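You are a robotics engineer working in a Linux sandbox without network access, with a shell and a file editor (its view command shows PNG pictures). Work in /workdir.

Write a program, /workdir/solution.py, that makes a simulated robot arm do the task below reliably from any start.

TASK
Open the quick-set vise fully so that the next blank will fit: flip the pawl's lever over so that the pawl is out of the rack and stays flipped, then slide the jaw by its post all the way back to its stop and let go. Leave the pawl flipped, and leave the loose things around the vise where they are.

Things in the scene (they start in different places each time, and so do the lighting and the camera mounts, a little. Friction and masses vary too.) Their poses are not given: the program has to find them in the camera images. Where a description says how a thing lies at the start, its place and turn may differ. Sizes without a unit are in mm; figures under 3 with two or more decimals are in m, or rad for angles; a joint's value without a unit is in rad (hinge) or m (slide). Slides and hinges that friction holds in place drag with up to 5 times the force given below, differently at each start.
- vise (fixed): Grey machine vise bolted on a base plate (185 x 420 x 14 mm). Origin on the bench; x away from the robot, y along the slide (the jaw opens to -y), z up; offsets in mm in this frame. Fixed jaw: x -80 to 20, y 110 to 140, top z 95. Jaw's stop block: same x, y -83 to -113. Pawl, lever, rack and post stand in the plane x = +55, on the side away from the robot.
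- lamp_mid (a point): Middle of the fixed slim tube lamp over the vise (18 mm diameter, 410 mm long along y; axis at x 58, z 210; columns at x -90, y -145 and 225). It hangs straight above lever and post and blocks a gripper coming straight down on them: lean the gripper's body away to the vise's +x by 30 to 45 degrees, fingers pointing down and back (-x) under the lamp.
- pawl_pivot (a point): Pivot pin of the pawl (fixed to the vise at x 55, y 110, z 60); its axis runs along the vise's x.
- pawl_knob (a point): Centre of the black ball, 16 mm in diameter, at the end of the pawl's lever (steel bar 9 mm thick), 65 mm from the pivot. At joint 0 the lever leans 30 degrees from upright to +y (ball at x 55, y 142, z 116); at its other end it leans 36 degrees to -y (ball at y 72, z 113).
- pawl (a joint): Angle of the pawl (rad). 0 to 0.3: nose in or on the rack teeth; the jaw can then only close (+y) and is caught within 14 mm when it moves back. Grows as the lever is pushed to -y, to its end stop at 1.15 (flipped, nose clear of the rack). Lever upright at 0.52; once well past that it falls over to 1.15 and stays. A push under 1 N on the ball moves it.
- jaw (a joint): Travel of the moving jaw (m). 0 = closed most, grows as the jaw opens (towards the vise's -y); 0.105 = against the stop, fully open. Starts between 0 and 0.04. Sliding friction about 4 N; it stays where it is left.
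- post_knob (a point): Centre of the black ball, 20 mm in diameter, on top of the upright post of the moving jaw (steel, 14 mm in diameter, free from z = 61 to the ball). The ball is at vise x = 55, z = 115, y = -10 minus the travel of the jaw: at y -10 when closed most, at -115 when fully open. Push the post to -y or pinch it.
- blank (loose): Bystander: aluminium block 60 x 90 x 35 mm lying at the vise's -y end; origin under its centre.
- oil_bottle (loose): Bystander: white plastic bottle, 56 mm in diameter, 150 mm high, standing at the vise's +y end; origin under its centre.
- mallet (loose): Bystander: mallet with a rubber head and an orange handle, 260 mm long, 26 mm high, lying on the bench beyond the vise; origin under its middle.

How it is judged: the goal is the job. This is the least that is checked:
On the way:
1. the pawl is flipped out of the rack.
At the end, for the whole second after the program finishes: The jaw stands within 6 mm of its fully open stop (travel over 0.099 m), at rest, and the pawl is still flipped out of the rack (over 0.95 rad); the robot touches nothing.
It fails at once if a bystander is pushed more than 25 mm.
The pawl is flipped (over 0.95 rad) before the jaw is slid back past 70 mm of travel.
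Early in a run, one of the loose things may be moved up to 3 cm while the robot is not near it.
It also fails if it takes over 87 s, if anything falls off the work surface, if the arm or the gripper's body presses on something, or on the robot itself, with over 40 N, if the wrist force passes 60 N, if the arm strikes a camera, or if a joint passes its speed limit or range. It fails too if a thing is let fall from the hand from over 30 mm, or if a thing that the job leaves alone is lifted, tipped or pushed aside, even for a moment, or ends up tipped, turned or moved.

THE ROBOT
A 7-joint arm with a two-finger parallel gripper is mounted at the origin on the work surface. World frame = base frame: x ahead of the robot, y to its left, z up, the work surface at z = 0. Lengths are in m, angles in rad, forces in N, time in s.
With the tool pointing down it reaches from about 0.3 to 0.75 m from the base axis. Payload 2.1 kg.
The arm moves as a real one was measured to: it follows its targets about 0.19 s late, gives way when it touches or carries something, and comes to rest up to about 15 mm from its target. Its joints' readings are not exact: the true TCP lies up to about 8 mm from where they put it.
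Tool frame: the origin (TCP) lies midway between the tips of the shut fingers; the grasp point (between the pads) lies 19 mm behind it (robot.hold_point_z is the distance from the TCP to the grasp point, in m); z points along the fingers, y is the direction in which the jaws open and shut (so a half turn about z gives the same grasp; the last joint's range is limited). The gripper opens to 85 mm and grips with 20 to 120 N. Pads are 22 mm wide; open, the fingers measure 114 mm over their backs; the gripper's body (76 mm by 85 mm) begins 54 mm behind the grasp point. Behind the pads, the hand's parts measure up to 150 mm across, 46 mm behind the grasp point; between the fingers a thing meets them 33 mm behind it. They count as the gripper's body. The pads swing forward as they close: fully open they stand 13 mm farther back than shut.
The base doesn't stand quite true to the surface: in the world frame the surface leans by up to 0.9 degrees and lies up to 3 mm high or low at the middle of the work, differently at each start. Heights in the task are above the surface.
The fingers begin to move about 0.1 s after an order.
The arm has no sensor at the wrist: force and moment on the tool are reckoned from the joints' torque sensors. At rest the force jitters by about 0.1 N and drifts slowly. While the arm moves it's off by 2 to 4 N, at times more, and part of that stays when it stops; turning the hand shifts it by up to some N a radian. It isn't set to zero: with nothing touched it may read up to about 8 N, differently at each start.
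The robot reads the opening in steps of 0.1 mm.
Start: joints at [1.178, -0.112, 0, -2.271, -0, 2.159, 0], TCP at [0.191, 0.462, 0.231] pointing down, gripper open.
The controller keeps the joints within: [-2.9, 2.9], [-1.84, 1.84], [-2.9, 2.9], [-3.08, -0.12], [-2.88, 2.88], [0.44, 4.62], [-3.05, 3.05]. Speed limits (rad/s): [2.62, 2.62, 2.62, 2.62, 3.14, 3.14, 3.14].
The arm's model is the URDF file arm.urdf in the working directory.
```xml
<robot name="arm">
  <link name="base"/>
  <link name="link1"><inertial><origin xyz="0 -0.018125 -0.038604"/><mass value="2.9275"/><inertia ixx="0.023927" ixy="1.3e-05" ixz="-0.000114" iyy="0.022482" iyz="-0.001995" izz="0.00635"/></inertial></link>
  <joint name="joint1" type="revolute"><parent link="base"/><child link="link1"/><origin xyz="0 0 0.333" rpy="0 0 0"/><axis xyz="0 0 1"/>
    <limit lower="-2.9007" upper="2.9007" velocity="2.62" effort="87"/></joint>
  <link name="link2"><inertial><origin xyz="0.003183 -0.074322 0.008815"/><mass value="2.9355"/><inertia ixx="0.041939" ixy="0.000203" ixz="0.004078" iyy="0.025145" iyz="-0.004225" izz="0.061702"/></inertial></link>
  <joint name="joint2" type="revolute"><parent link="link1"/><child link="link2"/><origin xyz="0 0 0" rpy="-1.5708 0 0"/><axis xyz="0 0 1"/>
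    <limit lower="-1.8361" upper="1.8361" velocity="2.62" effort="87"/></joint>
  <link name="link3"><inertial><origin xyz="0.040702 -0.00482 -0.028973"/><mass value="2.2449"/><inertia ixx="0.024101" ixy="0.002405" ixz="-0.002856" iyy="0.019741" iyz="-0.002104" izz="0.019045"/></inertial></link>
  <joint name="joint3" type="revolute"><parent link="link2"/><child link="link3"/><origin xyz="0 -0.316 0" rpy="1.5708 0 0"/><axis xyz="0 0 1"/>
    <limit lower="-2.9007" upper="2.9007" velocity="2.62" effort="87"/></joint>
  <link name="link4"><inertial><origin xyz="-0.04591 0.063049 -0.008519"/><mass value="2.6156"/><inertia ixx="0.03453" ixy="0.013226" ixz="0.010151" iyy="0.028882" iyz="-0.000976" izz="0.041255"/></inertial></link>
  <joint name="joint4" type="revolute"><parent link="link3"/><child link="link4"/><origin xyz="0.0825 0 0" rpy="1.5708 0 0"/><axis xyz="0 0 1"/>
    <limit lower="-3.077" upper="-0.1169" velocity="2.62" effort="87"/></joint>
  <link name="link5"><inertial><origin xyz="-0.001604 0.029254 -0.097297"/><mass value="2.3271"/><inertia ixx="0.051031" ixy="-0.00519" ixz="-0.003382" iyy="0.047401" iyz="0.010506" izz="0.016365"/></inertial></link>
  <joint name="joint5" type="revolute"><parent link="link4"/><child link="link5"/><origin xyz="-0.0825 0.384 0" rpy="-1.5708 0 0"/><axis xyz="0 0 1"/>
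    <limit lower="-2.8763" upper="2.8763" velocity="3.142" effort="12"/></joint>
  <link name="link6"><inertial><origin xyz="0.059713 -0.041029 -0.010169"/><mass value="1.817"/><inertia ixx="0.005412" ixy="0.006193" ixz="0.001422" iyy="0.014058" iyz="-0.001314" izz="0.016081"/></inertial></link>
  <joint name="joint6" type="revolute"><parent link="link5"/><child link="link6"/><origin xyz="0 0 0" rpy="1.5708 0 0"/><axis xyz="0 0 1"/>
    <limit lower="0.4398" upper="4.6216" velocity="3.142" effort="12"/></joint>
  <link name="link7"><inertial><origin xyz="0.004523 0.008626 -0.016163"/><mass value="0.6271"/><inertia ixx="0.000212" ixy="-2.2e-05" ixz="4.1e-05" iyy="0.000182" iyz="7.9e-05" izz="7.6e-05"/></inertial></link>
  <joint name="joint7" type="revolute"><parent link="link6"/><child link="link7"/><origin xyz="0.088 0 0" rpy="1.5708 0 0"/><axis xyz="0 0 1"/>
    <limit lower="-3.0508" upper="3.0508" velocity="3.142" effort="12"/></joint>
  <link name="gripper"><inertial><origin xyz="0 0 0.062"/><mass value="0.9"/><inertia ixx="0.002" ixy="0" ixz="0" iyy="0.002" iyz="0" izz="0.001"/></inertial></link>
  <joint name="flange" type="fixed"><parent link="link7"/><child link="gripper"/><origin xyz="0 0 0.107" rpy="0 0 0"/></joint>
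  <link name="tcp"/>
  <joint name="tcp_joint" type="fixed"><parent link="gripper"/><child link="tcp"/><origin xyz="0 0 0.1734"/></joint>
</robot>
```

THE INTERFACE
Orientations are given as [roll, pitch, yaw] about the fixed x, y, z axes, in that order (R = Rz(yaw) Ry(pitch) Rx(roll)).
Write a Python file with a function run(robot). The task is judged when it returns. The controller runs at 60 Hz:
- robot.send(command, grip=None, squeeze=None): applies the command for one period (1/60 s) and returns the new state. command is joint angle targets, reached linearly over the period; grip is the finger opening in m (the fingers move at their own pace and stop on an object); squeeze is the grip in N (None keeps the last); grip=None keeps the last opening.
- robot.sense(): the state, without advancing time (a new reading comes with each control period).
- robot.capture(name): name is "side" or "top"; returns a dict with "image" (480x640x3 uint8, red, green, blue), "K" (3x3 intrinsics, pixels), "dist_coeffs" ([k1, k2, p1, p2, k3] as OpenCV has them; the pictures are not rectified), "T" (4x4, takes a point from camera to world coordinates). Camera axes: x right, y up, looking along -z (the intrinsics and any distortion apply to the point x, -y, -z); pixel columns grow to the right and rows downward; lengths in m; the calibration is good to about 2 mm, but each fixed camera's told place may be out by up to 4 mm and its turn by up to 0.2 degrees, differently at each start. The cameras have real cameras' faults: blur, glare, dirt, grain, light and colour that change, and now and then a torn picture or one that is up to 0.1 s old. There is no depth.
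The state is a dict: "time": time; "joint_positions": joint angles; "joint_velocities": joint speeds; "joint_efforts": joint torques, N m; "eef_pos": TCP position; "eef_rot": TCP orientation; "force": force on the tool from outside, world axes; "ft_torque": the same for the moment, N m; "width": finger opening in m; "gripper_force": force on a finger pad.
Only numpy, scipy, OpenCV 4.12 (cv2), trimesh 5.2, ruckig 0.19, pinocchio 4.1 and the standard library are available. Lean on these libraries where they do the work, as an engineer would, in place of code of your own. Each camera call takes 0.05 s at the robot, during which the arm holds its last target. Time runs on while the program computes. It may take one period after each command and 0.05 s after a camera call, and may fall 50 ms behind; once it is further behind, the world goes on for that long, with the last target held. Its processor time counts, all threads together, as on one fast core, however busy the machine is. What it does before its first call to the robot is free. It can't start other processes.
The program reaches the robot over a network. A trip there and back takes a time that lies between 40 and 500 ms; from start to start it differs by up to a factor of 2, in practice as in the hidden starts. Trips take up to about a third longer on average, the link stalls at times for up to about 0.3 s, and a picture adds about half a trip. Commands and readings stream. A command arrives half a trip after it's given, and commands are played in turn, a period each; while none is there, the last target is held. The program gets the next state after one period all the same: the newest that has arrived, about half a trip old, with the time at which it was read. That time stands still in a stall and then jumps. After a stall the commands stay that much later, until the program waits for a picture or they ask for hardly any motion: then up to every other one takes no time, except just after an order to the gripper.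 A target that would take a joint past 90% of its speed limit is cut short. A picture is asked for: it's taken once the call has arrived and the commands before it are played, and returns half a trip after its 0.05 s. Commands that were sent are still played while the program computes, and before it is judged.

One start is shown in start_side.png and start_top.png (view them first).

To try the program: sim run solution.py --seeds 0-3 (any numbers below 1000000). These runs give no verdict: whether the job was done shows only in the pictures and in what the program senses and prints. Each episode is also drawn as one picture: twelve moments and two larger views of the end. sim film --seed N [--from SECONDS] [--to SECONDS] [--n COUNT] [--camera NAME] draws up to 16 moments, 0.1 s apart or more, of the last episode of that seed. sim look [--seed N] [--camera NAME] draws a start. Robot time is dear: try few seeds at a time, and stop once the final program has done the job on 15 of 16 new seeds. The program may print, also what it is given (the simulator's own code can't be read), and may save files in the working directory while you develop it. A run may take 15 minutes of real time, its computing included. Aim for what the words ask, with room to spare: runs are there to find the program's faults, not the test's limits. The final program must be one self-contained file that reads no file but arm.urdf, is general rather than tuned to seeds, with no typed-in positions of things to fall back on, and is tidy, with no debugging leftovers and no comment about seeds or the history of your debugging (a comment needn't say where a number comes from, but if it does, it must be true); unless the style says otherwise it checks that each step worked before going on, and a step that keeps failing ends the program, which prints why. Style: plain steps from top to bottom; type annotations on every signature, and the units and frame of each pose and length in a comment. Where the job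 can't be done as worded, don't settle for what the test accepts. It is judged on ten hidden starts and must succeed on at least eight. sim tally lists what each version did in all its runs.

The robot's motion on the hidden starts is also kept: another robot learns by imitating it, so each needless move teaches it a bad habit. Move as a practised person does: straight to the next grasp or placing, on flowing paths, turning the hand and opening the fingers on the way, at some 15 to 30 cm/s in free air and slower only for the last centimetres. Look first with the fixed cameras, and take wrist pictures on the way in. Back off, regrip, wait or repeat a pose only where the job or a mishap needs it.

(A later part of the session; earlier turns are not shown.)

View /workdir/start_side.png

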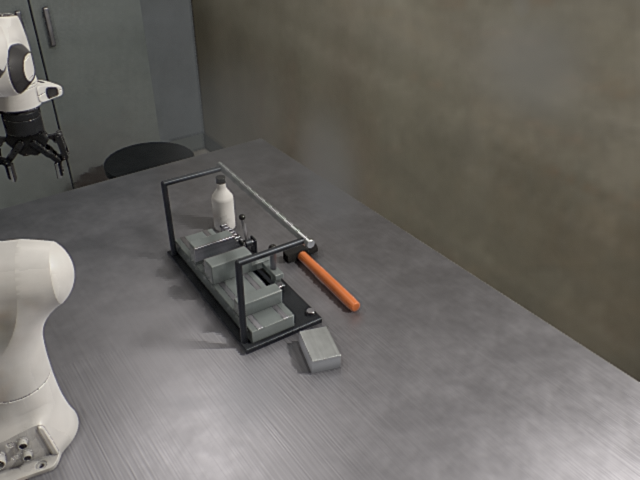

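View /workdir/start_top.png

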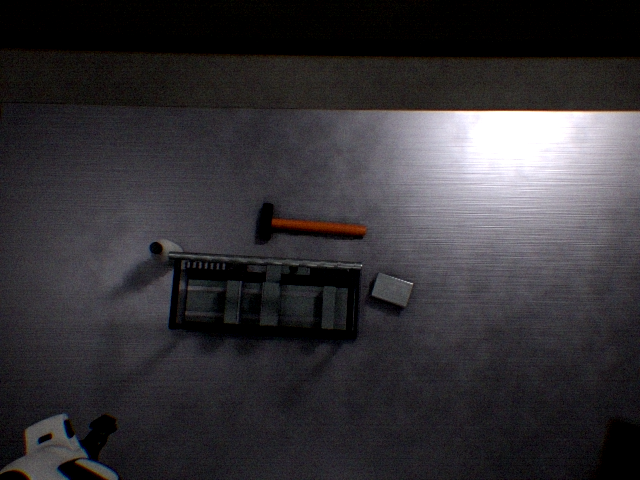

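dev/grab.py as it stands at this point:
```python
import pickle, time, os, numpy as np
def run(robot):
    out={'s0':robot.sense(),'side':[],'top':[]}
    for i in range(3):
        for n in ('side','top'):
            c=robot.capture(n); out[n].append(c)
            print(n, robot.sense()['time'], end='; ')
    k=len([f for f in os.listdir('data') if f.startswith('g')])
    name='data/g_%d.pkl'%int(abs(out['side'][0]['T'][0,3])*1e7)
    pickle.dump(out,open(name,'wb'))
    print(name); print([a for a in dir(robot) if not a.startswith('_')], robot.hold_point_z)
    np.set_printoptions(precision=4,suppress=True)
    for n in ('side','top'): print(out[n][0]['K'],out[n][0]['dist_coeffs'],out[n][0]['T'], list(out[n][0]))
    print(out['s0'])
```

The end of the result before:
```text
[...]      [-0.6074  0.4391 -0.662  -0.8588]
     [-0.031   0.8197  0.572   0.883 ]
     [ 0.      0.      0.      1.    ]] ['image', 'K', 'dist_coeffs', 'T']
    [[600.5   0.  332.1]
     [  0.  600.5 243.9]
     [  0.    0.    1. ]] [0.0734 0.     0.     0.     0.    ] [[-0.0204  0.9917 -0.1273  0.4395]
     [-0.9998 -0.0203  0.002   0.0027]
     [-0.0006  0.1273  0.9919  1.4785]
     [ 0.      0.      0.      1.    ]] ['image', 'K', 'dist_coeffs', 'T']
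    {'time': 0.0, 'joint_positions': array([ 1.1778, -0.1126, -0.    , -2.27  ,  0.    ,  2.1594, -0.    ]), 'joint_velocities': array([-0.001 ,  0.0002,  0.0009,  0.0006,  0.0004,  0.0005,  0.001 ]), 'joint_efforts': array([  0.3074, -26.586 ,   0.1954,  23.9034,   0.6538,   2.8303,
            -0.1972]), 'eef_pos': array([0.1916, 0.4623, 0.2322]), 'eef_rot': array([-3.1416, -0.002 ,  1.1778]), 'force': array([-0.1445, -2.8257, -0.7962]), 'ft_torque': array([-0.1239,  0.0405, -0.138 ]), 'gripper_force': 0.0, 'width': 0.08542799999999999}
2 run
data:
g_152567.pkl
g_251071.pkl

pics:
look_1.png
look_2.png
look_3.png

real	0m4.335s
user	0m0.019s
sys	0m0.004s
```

```bash
cd /workdir; mv data/g_251071.pkl data/s0.pkl; mv data/g_152567.pkl data/s1.pkl
cat > dev/grab.py <<'E'
import pickle, numpy as np
def run(robot):
    out={'s0':robot.sense(),'side':[],'top':[]}
    for i in range(2):
        for n in ('side','top'):
            out[n].append(robot.capture(n))
    name='data/g_%d.pkl'%int(abs(out['side'][0]['T'][0,3])*1e7)
    pickle.dump(out,open(name,'wb'))
    print(name, robot.sense()['time'])
E
sim run dev/grab.py --seeds 2-11 > /tmp/o.txt; cat /tmp/o.txt | grep -E "seed|data"
python - <<'E'
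import re,os
t=open('/tmp/o.txt').read()
for s,f in zip(re.findall(r'seed (\d+):',t),re.findall(r'data/g_\d+.pkl',t)): os.rename(f,f'data/s{s}.pkl')
import pickle,cv2,numpy as np
for n in ('side','top'):
    ims=[pickle.load(open(f'data/s{s}.pkl','rb'))[n][0]['image'][:,:,::-1] for s in range(12)]
    cv2.imwrite(f'pics/all_{n}.png',np.vstack([np.hstack(ims[i*3:i*3+3]) for i in range(4)]))
E
```

View /workdir/pics/all_side.png

View /workdir/pics/all_top.png

```text
seed 2: ran (3.04 s)
    data/g_320215.pkl 1.625
seed 3: ran (3.6 s)
    data/g_584103.pkl 2.1333
seed 4: ran (2.99 s)
    data/g_28960.pkl 1.575
seed 5: ran (3.02 s)
    data/g_425057.pkl 1.5917
seed 6: ran (3.48 s)
    data/g_149636.pkl 2.025
seed 7: ran (3.49 s)
    data/g_486710.pkl 2.0417
seed 8: ran (4.1 s)
    data/g_65730.pkl 2.6167
seed 9: ran (2.99 s)
    data/g_28894.pkl 1.575
seed 10: ran (3.29 s)
    data/g_11459.pkl 1.8333
seed 11: ran (3.33 s)
    data/g_245214.pkl 1.8667
```

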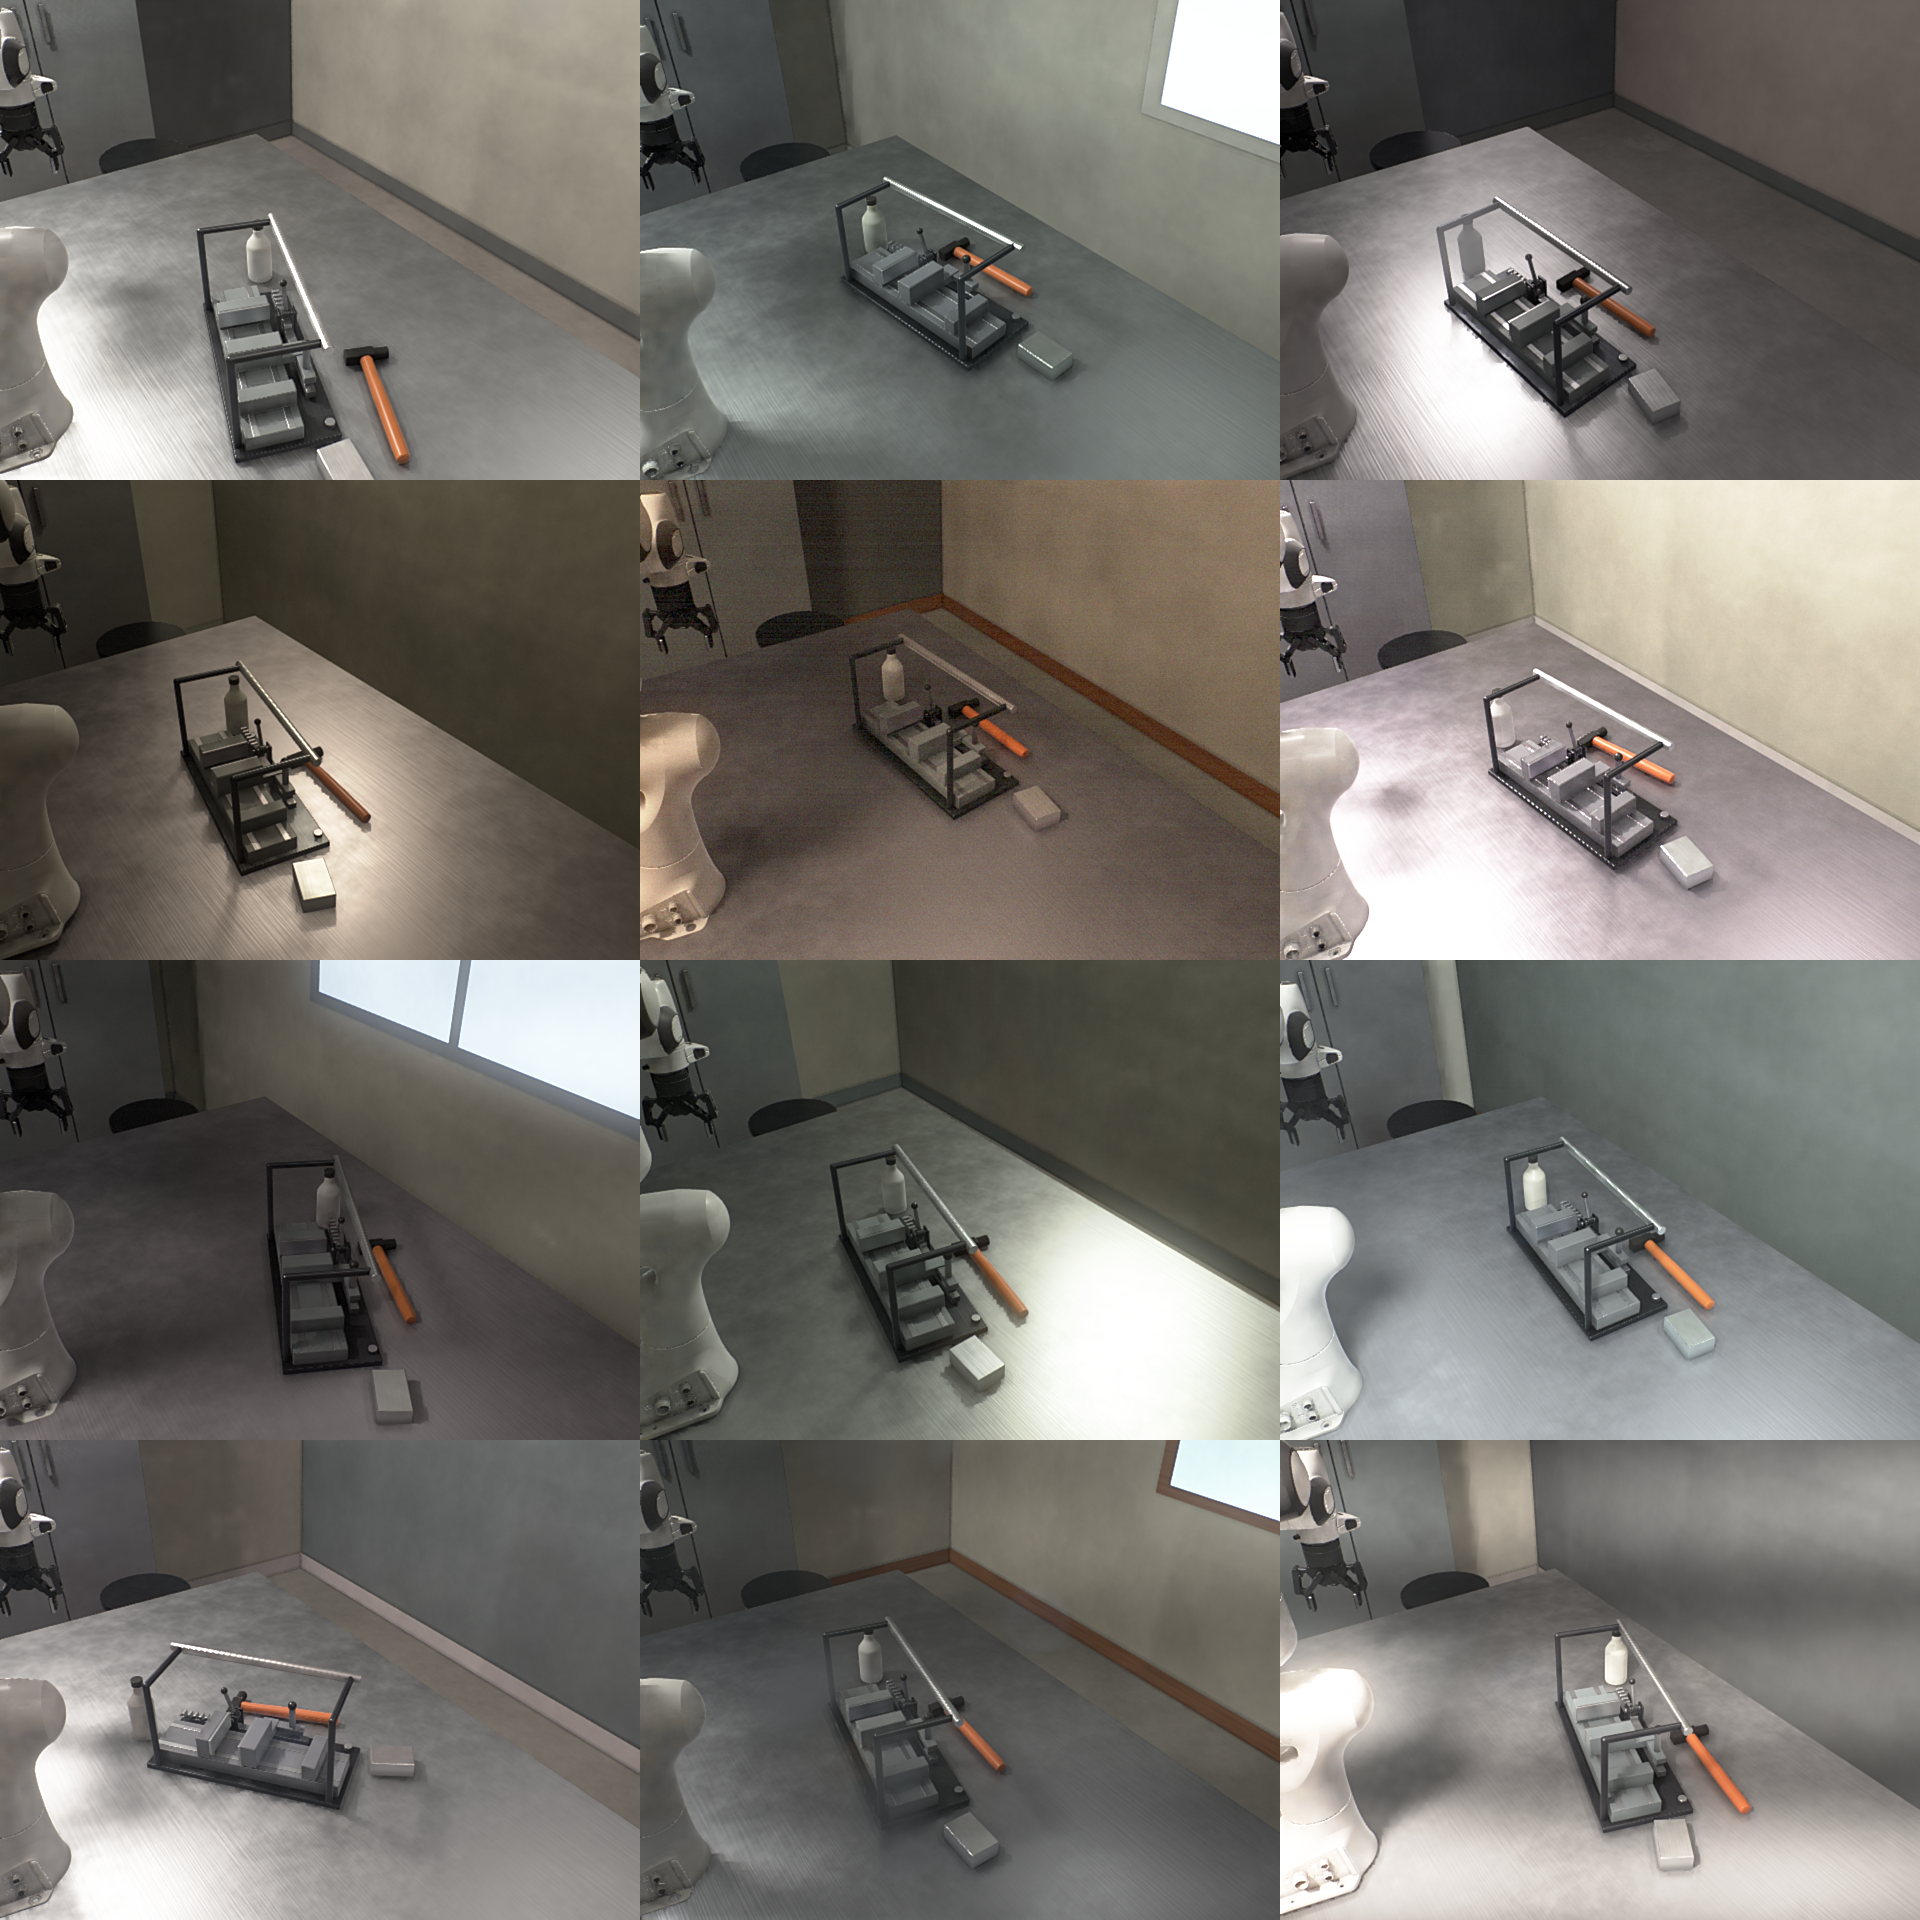

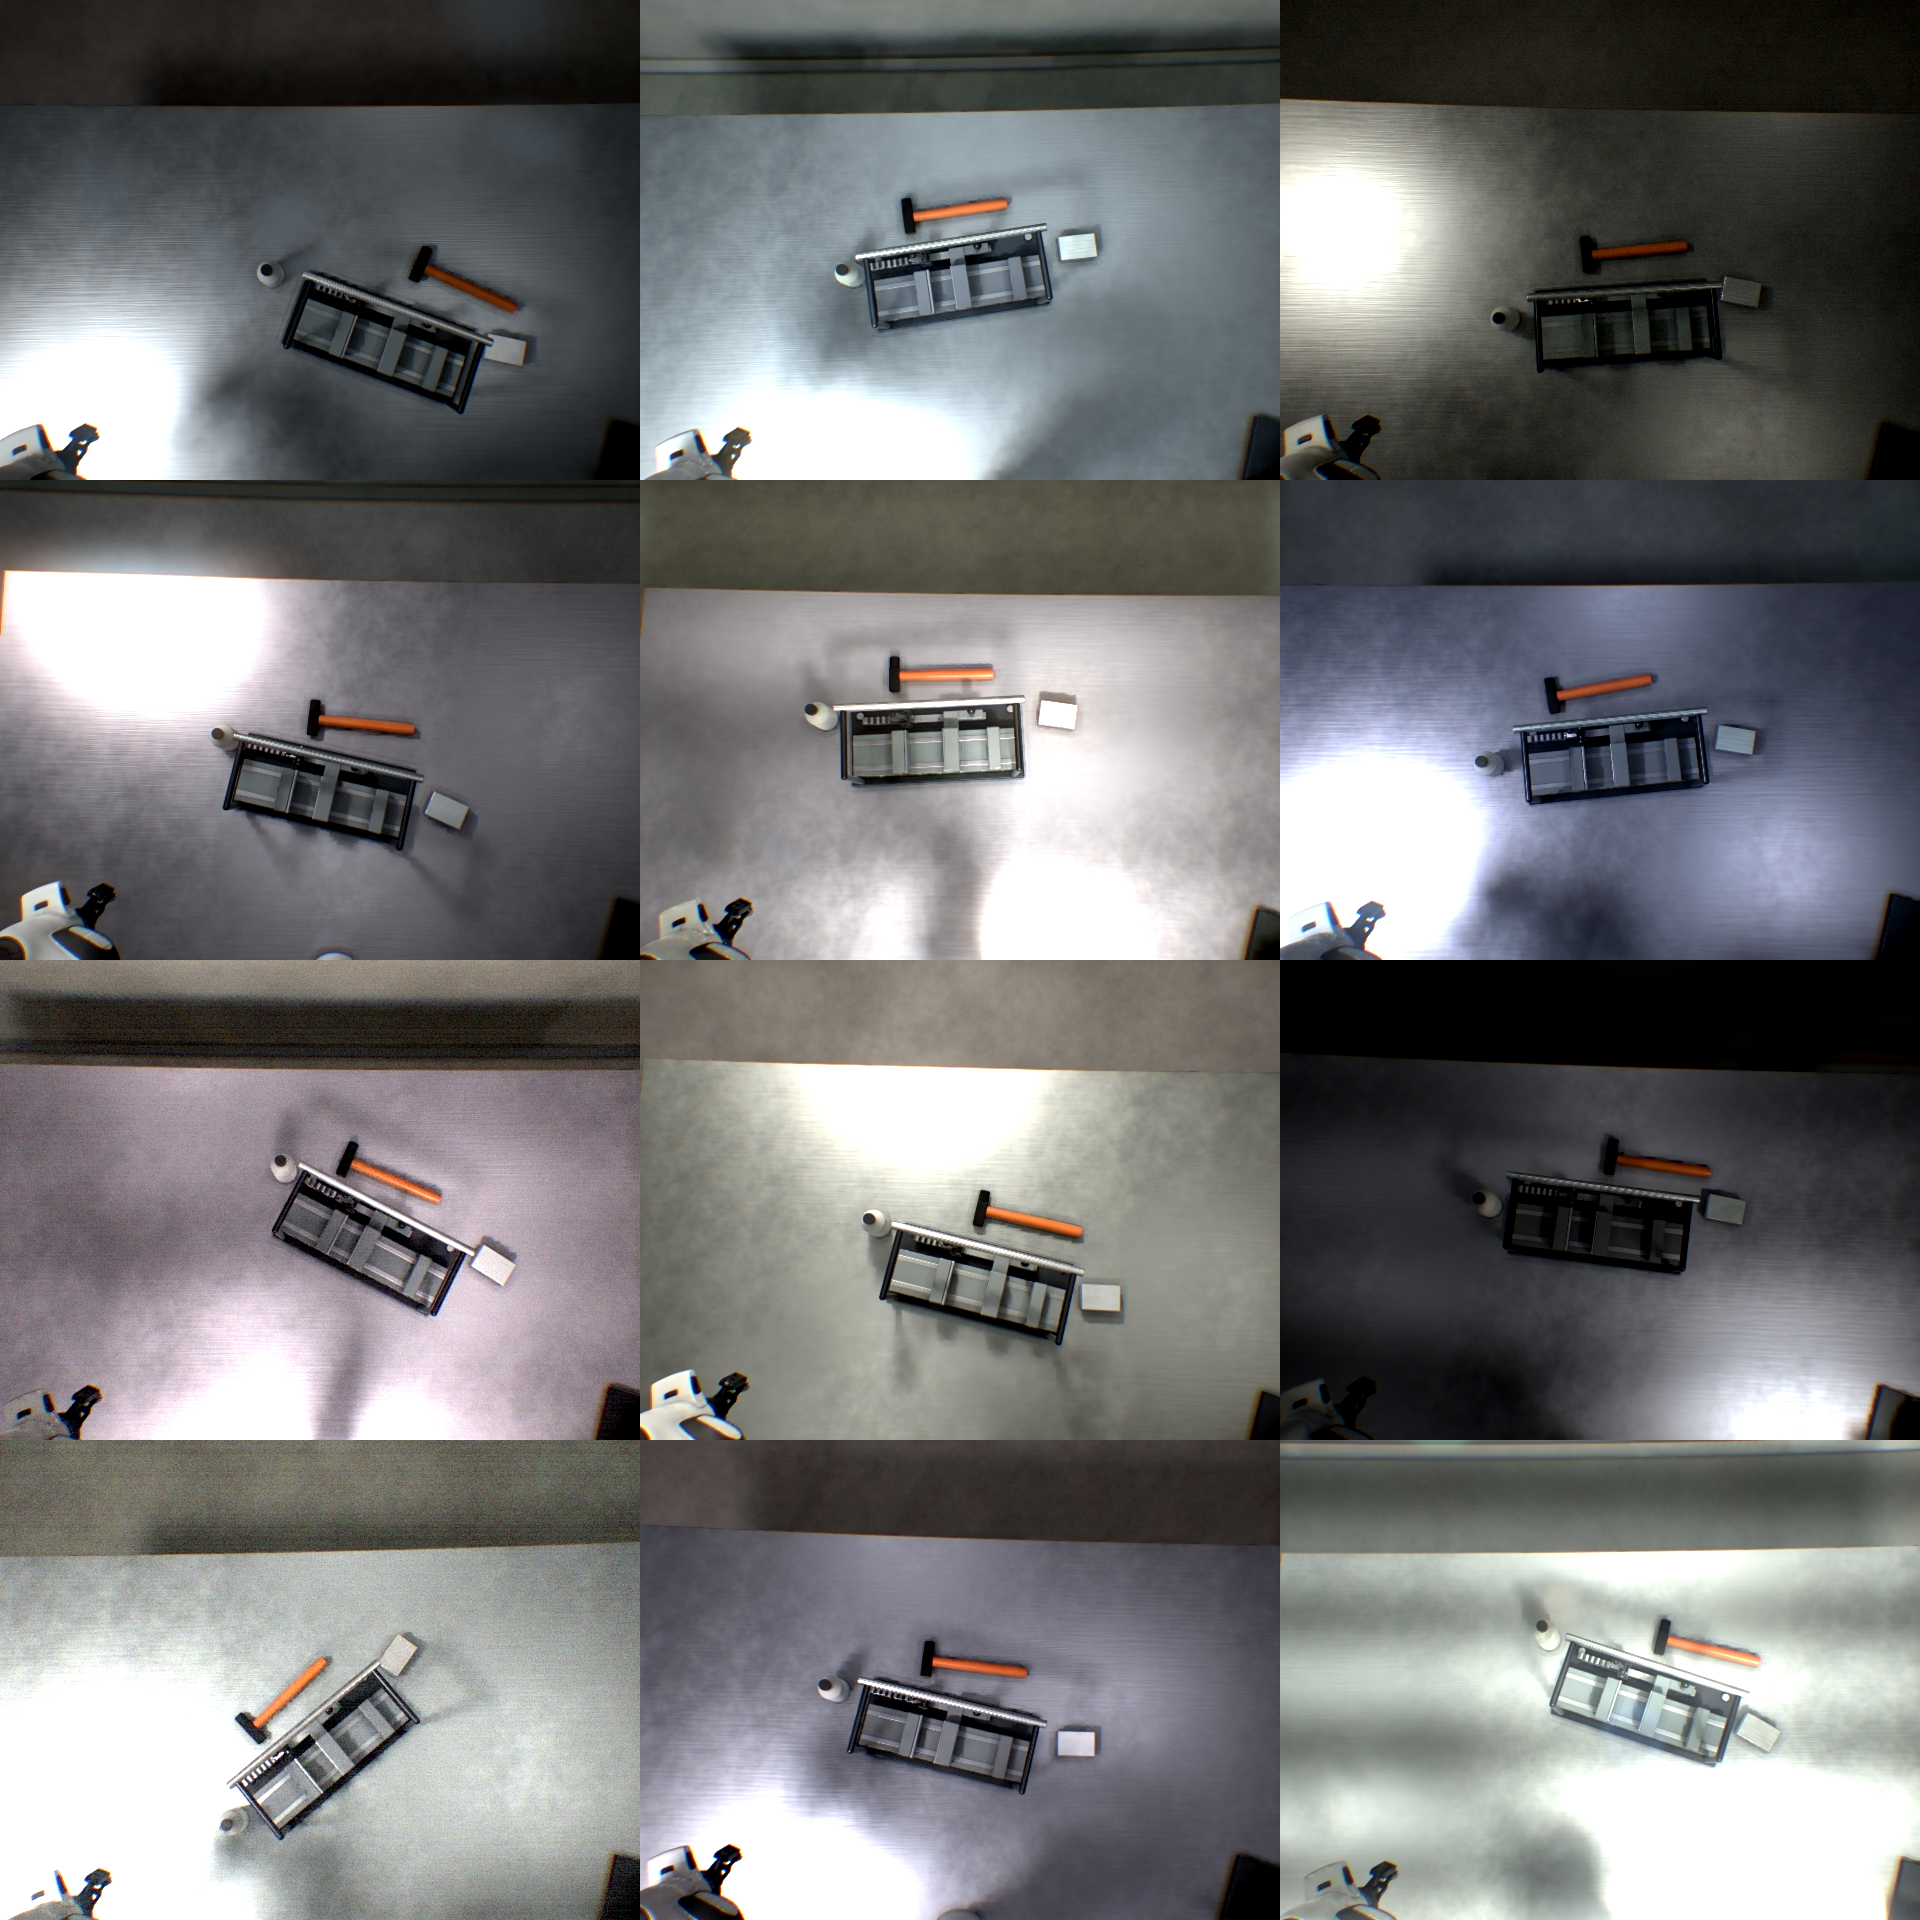

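```bash
cd /workdir; python - <<'E'
import pickle,cv2,numpy as np
def crop(s,n,x0,y0,w,h,z=4):
    d=pickle.load(open(f'data/s{s}.pkl','rb'))[n]
    im=np.mean([c['image'][:,:,::-1] for c in d],0).astype(np.uint8)
    im=(255*(im/255.)**0.7).astype(np.uint8)
    return cv2.resize(im[y0:y0+h,x0:x0+w],None,fx=z,fy=z,interpolation=cv2.INTER_CUBIC)
cv2.imwrite('pics/z1.png',np.vstack([np.hstack([crop(9,'side',130,180,240,220),crop(5,'side',180,180,240,220)]),np.hstack([crop(0,'side',160,250,240,220),crop(8,'side',190,170,240,220)])]))
cv2.imwrite('pics/z2.png',np.vstack([np.hstack([crop(4,'top',170,190,240,140),crop(1,'top',190,210,240,140)]),np.hstack([crop(11,'top',250,190,240,140),crop(7,'top',220,250,240,140)])]))
E
```

View /workdir/pics/z1.png

View /workdir/pics/z2.png

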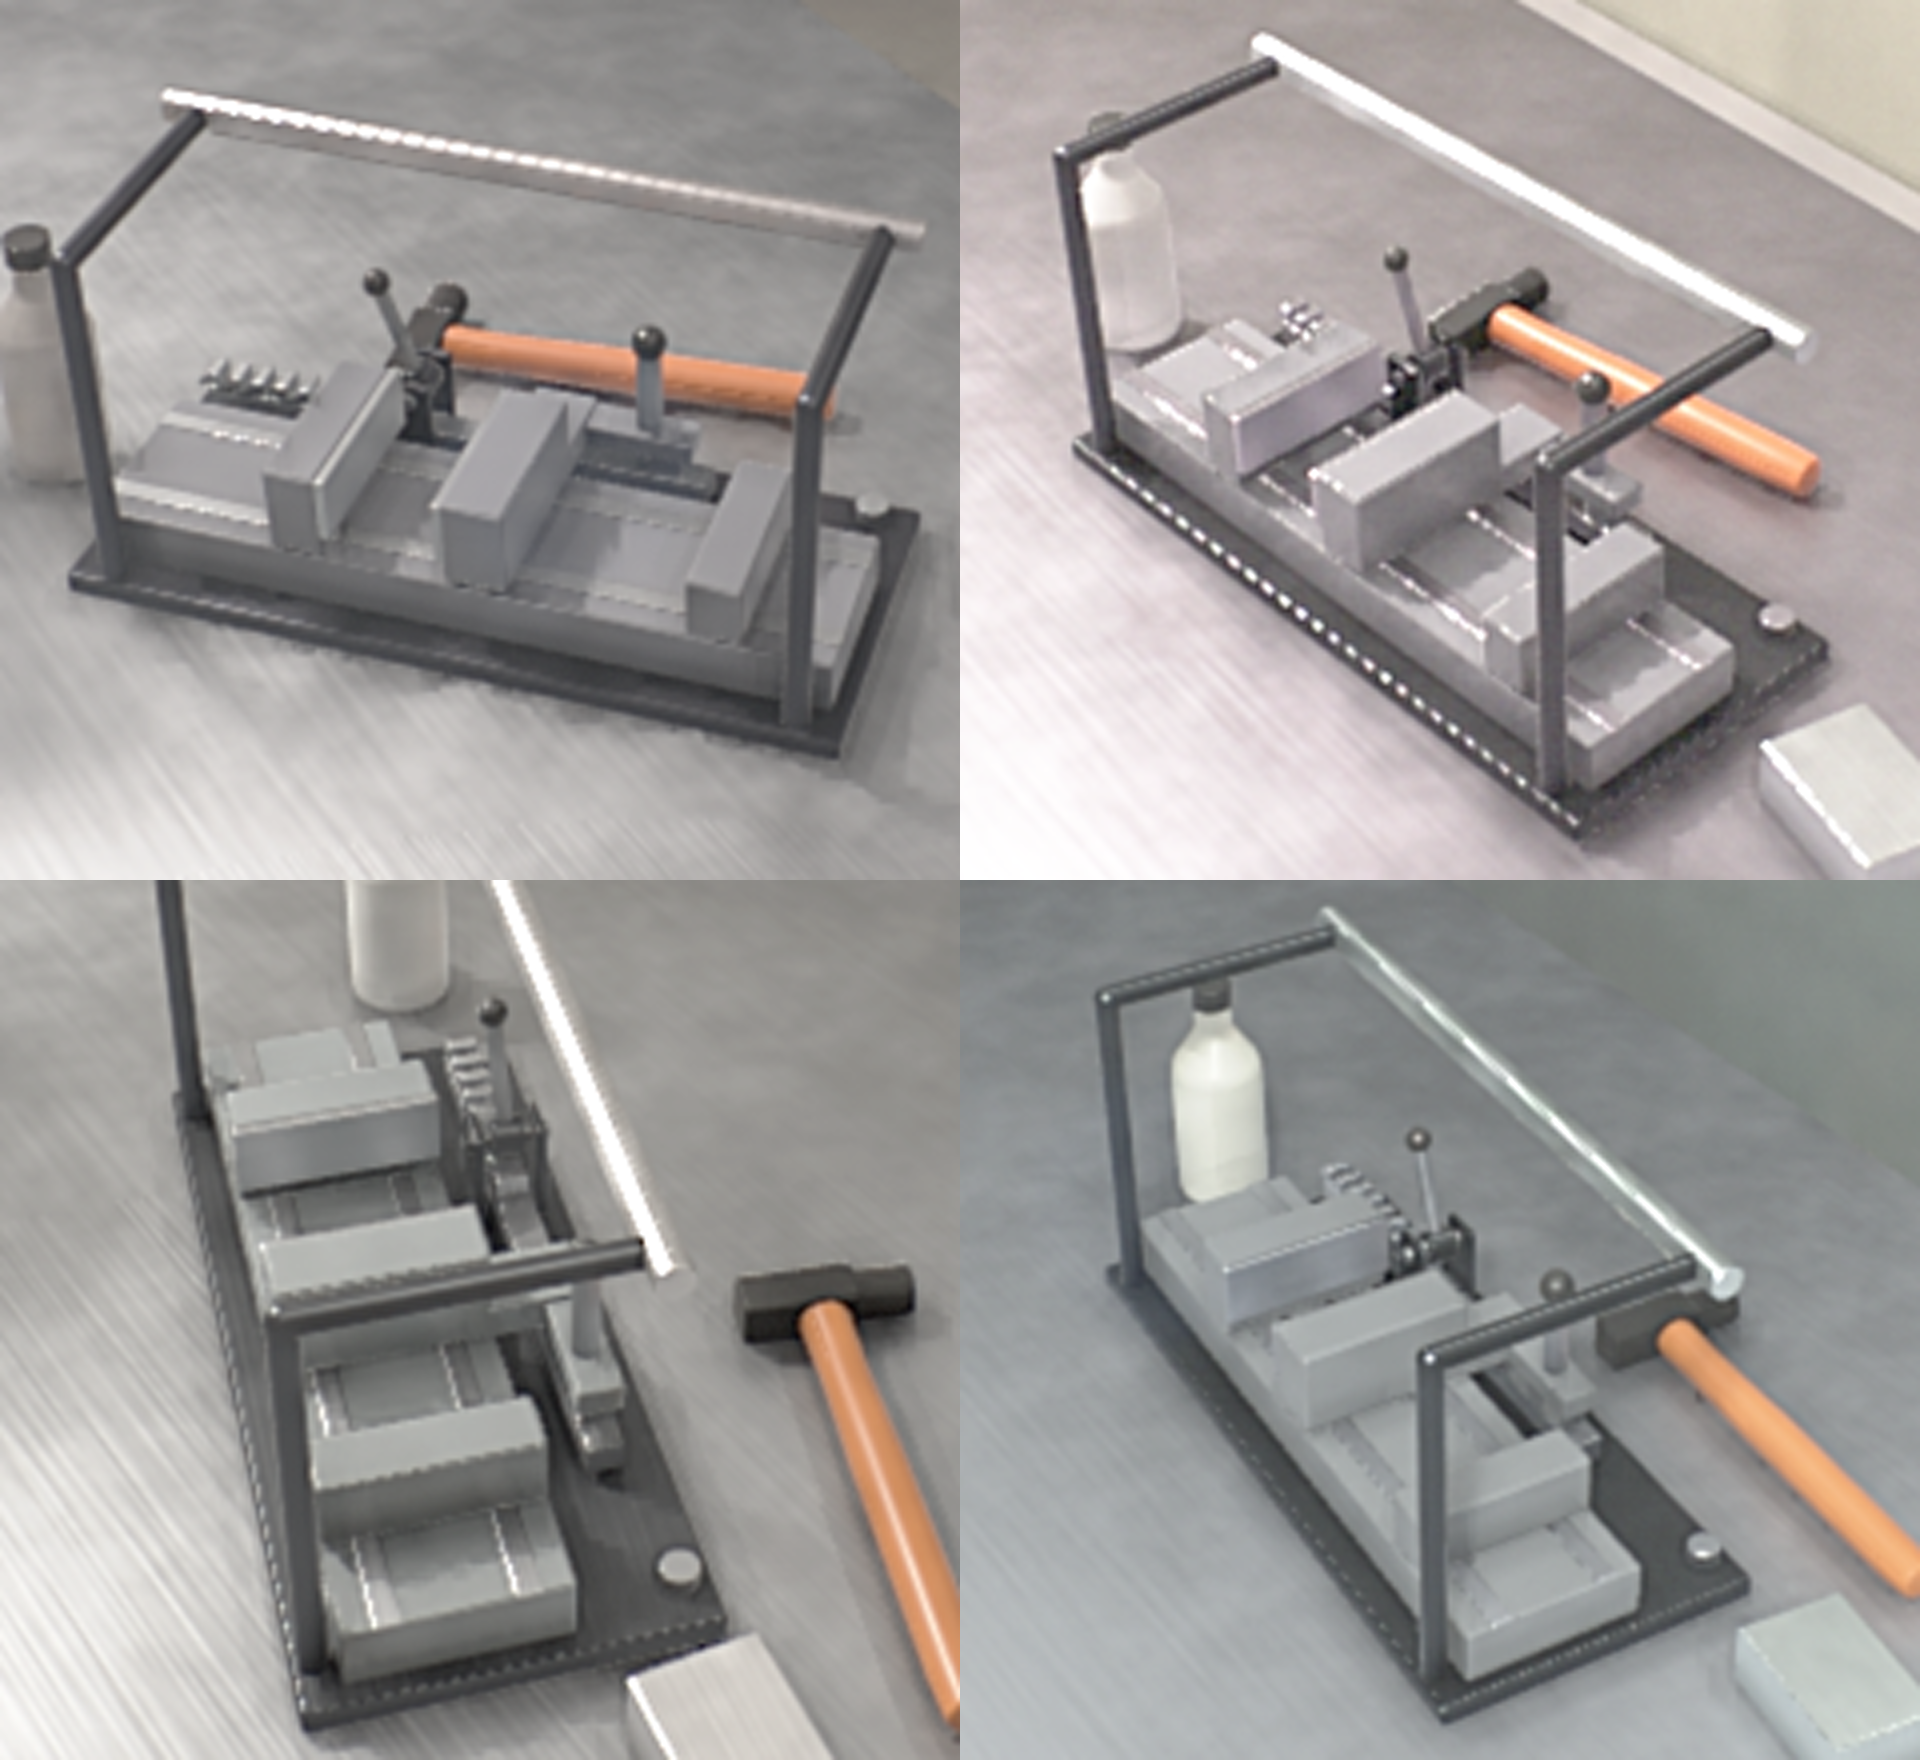

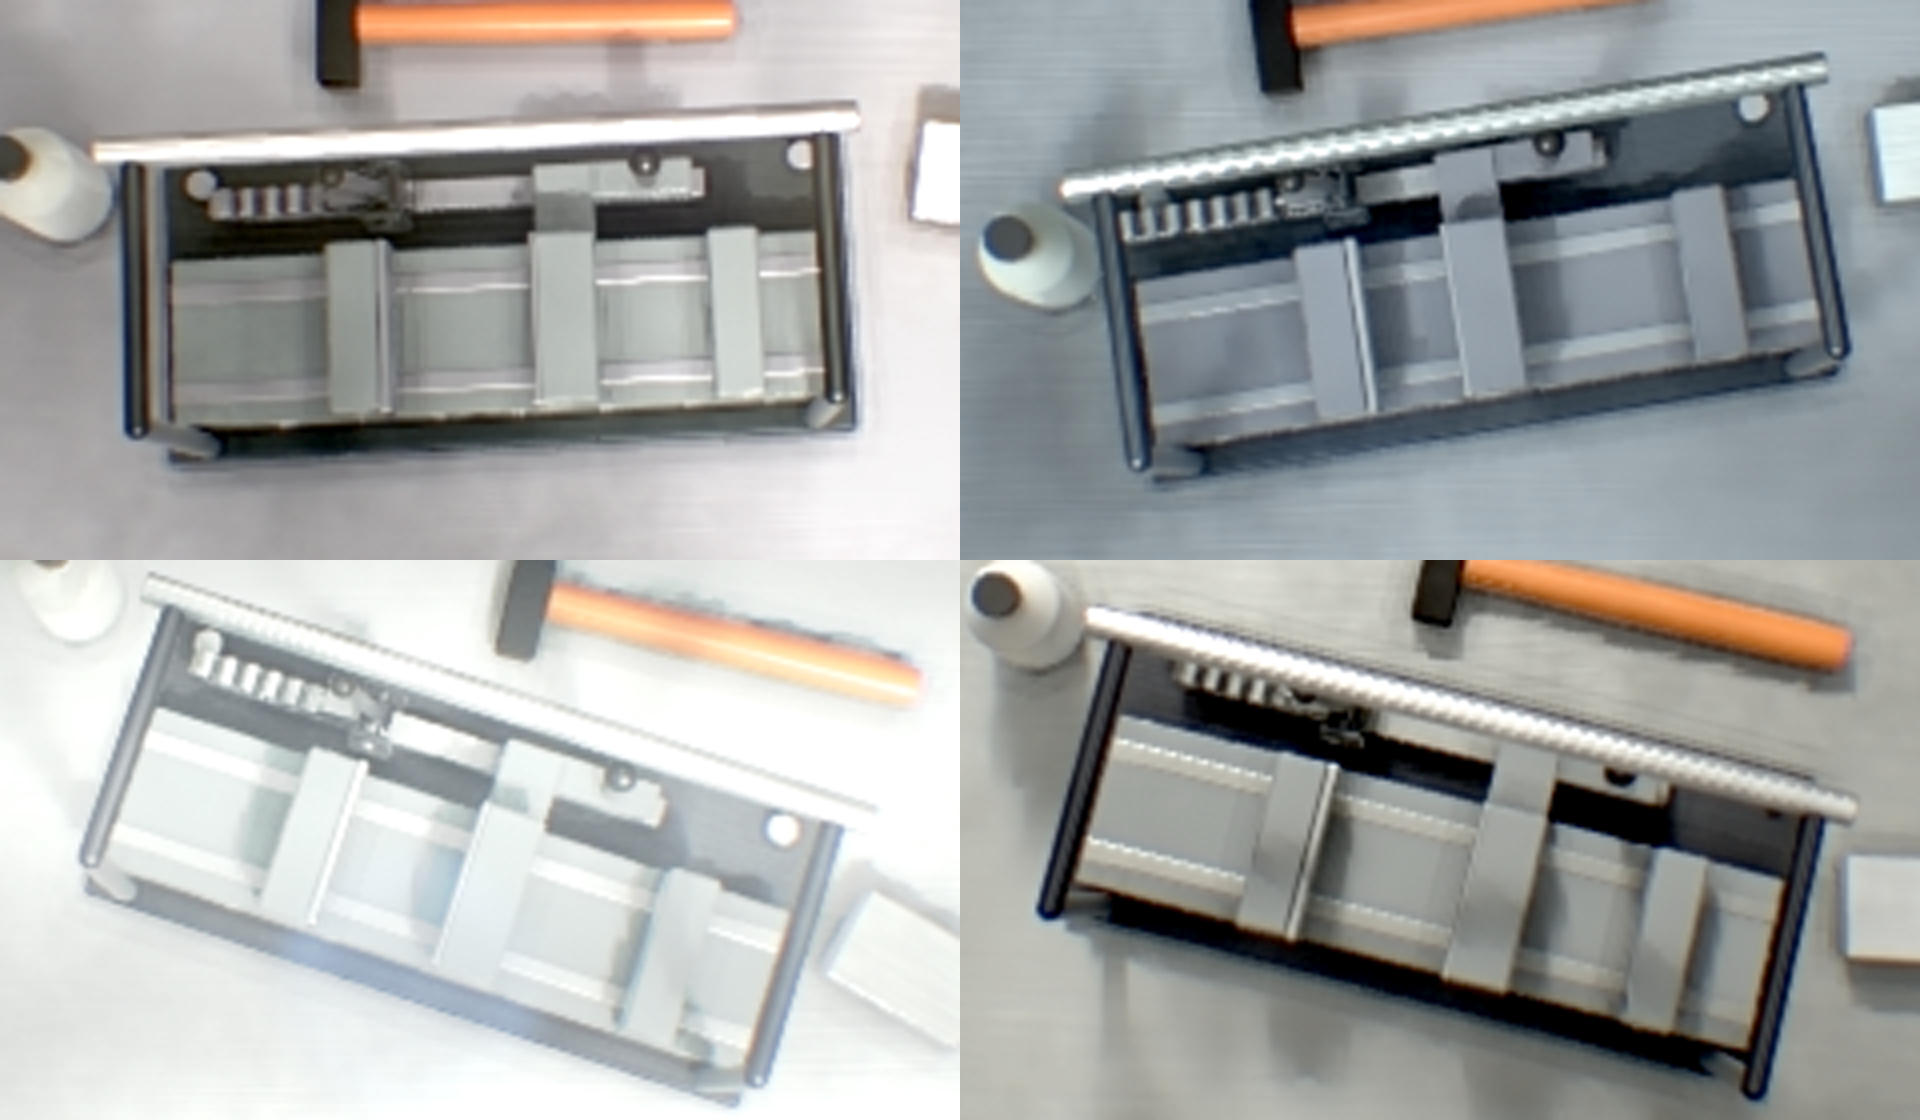

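```bash
cd /workdir; cat > dev/p0.py <<'E'
import pickle,cv2,numpy as np,time
from scipy.spatial.transform import Rotation as Rot
class View:
    def __init__(s,shots):
        s.K,s.d,s.T=shots[0]['K'],np.asarray(shots[0]['dist_coeffs']),shots[0]['T']
        g=np.mean([c['image'].astype(np.float32).mean(2) for c in shots],0)
        s.rgb=shots[0]['image']; s.g=np.log(g+12).astype(np.float32)
    def project(s,P):
        c=(P-s.T[:3,3])@s.T[:3,:3]; x=c[...,0]/-c[...,2]; y=c[...,1]/c[...,2]
        r=x*x+y*y; f=1+s.d[0]*r+s.d[1]*r*r
        return np.stack([s.K[0,0]*x*f+s.K[0,2],s.K[1,1]*y*f+s.K[1,2]],-1)
    def sample(s,uv,img=None):
        uv=uv.astype(np.float32)
        return cv2.remap(s.g if img is None else img,uv[...,0],uv[...,1],cv2.INTER_LINEAR,borderMode=cv2.BORDER_REPLICATE)
def load(s,k=None):
    d=pickle.load(open(f'data/s{s}.pkl','rb')); return [View(d[n] if k is None else d[n][k:k+1]) for n in('side','top')]
def pose(p):
    T=np.eye(4);T[:3,:3]=Rot.from_euler('xyz',p[3:6]).as_matrix();T[:3,3]=p[:3];return T
def tf(T,P): return P@T[:3,:3].T+T[:3,3]
def coarse(views):
    cell=.004;n=300;c=np.array([.5,0]);ax=(np.arange(n)-n//2)*cell
    X,Y=np.meshgrid(ax+c[0],ax+c[1],indexing='ij')
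    planes={z:[v.sample(v.project(np.stack([X,Y,0*X+z],-1)),cv2.GaussianBlur(v.g,(0,0),1)) for v in views] for z in(.21,.01)}
    # z, along axis, offset, from,to
    L=[(.21,1,.058+s*.009,-.165,.245) for s in(-1,1)]+[(.21,0,y+s*.008,-.09,.058) for y in(-.145,.225) for s in(-1,1)]+[(.01,1,-.1,-.17,.25),(.01,0,-.17,-.1,.085)]
    best=[]
    for yaw in np.radians(np.arange(-60,61,2)):
        M=cv2.getRotationMatrix2D((n//2,n//2),-np.degrees(yaw),1)
        E={}
        for z,ims in planes.items():
            e=[0,0]
            for im in ims:
                r=cv2.warpAffine(im,M,(n,n),borderMode=cv2.BORDER_REPLICATE)
                for al in(0,1):
                    g=cv2.Sobel(r,cv2.CV_32F,1-al,al)
                    g=np.abs(cv2.blur(g,(1,9) if al==0 else(9,1)))
                    e[al]=e[al]+g/(g+.6)
            E[z]=e
        S=0
        for z,al,o,a,b in L:
            k=int((b-a)/cell)|1
            m=cv2.blur(E[z][al],(1,k) if al==0 else (k,1))
            sh=[(a+b)/2,o] if al==0 else [o,(a+b)/2]
            S=S+np.roll(m,(-round(sh[0]/cell),-round(sh[1]/cell)),(0,1))
        S=S[60:-60,60:-60];i,j=np.unravel_index(S.argmax(),S.shape)
        u=np.array([ax[i+60],ax[j+60]]);R=np.array([[np.cos(yaw),-np.sin(yaw)],[np.sin(yaw),np.cos(yaw)]])
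        best.append((S.max(),*(c+R@u),yaw))
    return np.array(best)
RODS=[((58,-165,210),(58,245,210),9)]+[((-90,y,210),(50,y,210),7) for y in(-145,225)]+[((-90,y,20),(-90,y,205),8) for y in(-145,225)]
def refine(views,p):
    p=np.r_[p,np.zeros(4)];p0=p.copy();sig=np.r_[1,1,.003,.008,.008,1,[1.5]*4]
    for s in (4,3,2,1.5,1,1,1):
        A=[];b=[];
        for k,v in enumerate(views):
            T=pose(p);eye=tf(np.linalg.inv(T),v.T[:3,3])
            for a,e,r in RODS:
                a=np.array(a)/1e3;e=np.array(e)/1e3;r=r/1e3
                m=int(np.linalg.norm(e-a)/.025)
                P=a+(e-a)*((np.arange(m*6)+.5)/(m*6))[:,None]
                nn=np.cross(e-a,P-eye);nn/=np.linalg.norm(nn,axis=1)[:,None]
                f=lambda q,P=P:v.project(tf(pose(q),P))+q[6+2*k:8+2*k]
                uv=f(p);t=uv[-1]-uv[0];t/=np.linalg.norm(t);N=np.array([-t[1],t[0]])
                w=np.abs((f(p,P+r*nn)-uv)@N)
                d=np.arange(-8,8.1,.25)
                pr=0
                for sd in(-1,1):
                    q=uv[:,None]+(d[None]+sd*w[:,None])[...,None]*N
                    g=np.abs((v.sample(q+.7*N)-v.sample(q-.7*N)).reshape(m,6,-1).mean(1))
                    pr=pr+g/(g+.3)
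                W=pr**4*np.exp(-.5*(d/s)**2)+1e-9
                mu=(W*d).sum(1)/W.sum(1);wt=np.minimum(1,W.max(1)**.25)
                J=np.stack([((f(p+1e-5*np.eye(10)[i])-uv)@N/1e-5).reshape(m,6).mean(1) for i in range(10)],1)
                A.append(J*wt[:,None]);b.append(mu*wt)
        A=np.vstack(A+[np.diag(1/sig)]);b=np.concatenate(b+[(p0-p)/sig])
        p=p+np.linalg.lstsq(A,b,rcond=None)[0]
    return p
if __name__=='__main__':
    np.set_printoptions(precision=3,suppress=True,linewidth=150)
    out={}
    for s in range(12):
        v=load(s);t=time.time();b=coarse(v);t=time.time()-t;i=b[:,0].argmax()
        far=np.abs(b[:,3]-b[i,3])>.15
        p=refine(v,np.array([b[i,1],b[i,2],0,0,0,b[i,3]]));out[s]=p
        print(s,round(t,2),b[i],round(b[far,0].max(),2),p,np.degrees(p[5]).round(),np.degrees(np.arctan2(p[1],p[0])).round(),np.hypot(*p[:2]).round(3))
    pickle.dump(out,open('data/poses.pkl','wb'))
E
python dev/p0.py
```

```text
0 0.21 [11.237  0.399 -0.159 -0.349] 8.52 [ 0.4   -0.161  0.001  0.006  0.004 -0.355 -0.882  0.714 -0.813 -2.069] -20.0 -22.0 0.432
1 0.21 [ 9.59   0.559 -0.02   0.14 ] 7.91 [ 0.558 -0.006 -0.003  0.002  0.004  0.14   1.519  0.948 -0.933  1.419] 8.0 -1.0 0.558
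2 0.23 [11.038  0.446 -0.084  0.07 ] 8.11 [ 0.452 -0.082  0.001  0.004  0.     0.075 -0.611  0.227  0.153 -0.702] 4.0 -10.0 0.459
3 0.21 [11.173  0.445 -0.009 -0.209] 9.21 [ 0.449 -0.008 -0.003  0.002  0.    -0.205 -0.688  1.797 -0.295 -1.302] -12.0 -1.0 0.449
4 0.22 [10.425  0.596  0.059  0.07 ] 7.99 [ 0.597  0.06  -0.     0.001 -0.001  0.065 -0.268  0.525  0.012 -0.316] 4.0 6.0 0.6
5 0.22 [10.951  0.546 -0.052  0.105] 8.42 [ 0.548 -0.048 -0.001  0.011 -0.004  0.092 -0.206 -0.765 -0.032 -0.149] 5.0 -5.0 0.55
6 0.29 [10.678  0.537 -0.134 -0.454] 8.27 [ 0.534 -0.132  0.002  0.011  0.003 -0.465  0.607 -1.006 -0.368 -0.156] -27.0 -14.0 0.55
7 0.27 [10.662  0.44  -0.053 -0.209] 8.46 [ 0.442 -0.047 -0.001  0.009 -0.002 -0.219 -1.248 -0.56   0.656 -1.158] -13.0 -6.0 0.445
8 0.22 [10.196  0.577 -0.036 -0.105] 8.11 [ 0.576 -0.03  -0.001 -0.003 -0.001 -0.102 -0.365  0.493  0.49  -0.224] -6.0 -3.0 0.576
9 0.22 [10.567  0.498 -0.017  0.663] 7.88 [ 0.503 -0.008 -0.002  0.006 -0.003  0.672 -1.643  0.708  0.886 -1.697] 39.0 -1.0 0.503
10 0.2 [ 9.539  0.48   0.    -0.209] 7.26 [ 0.48   0.005  0.002 -0.009  0.003 -0.207 -2.067 -1.117  2.441 -1.181] -12.0 1.0 0.48
11 0.2 [ 8.533  0.575 -0.104 -0.314] 6.39 [ 0.575 -0.103 -0.001 -0.003 -0.006 -0.323  0.549 -0.713  0.61   1.053] -19.0 -10.0 0.584
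```

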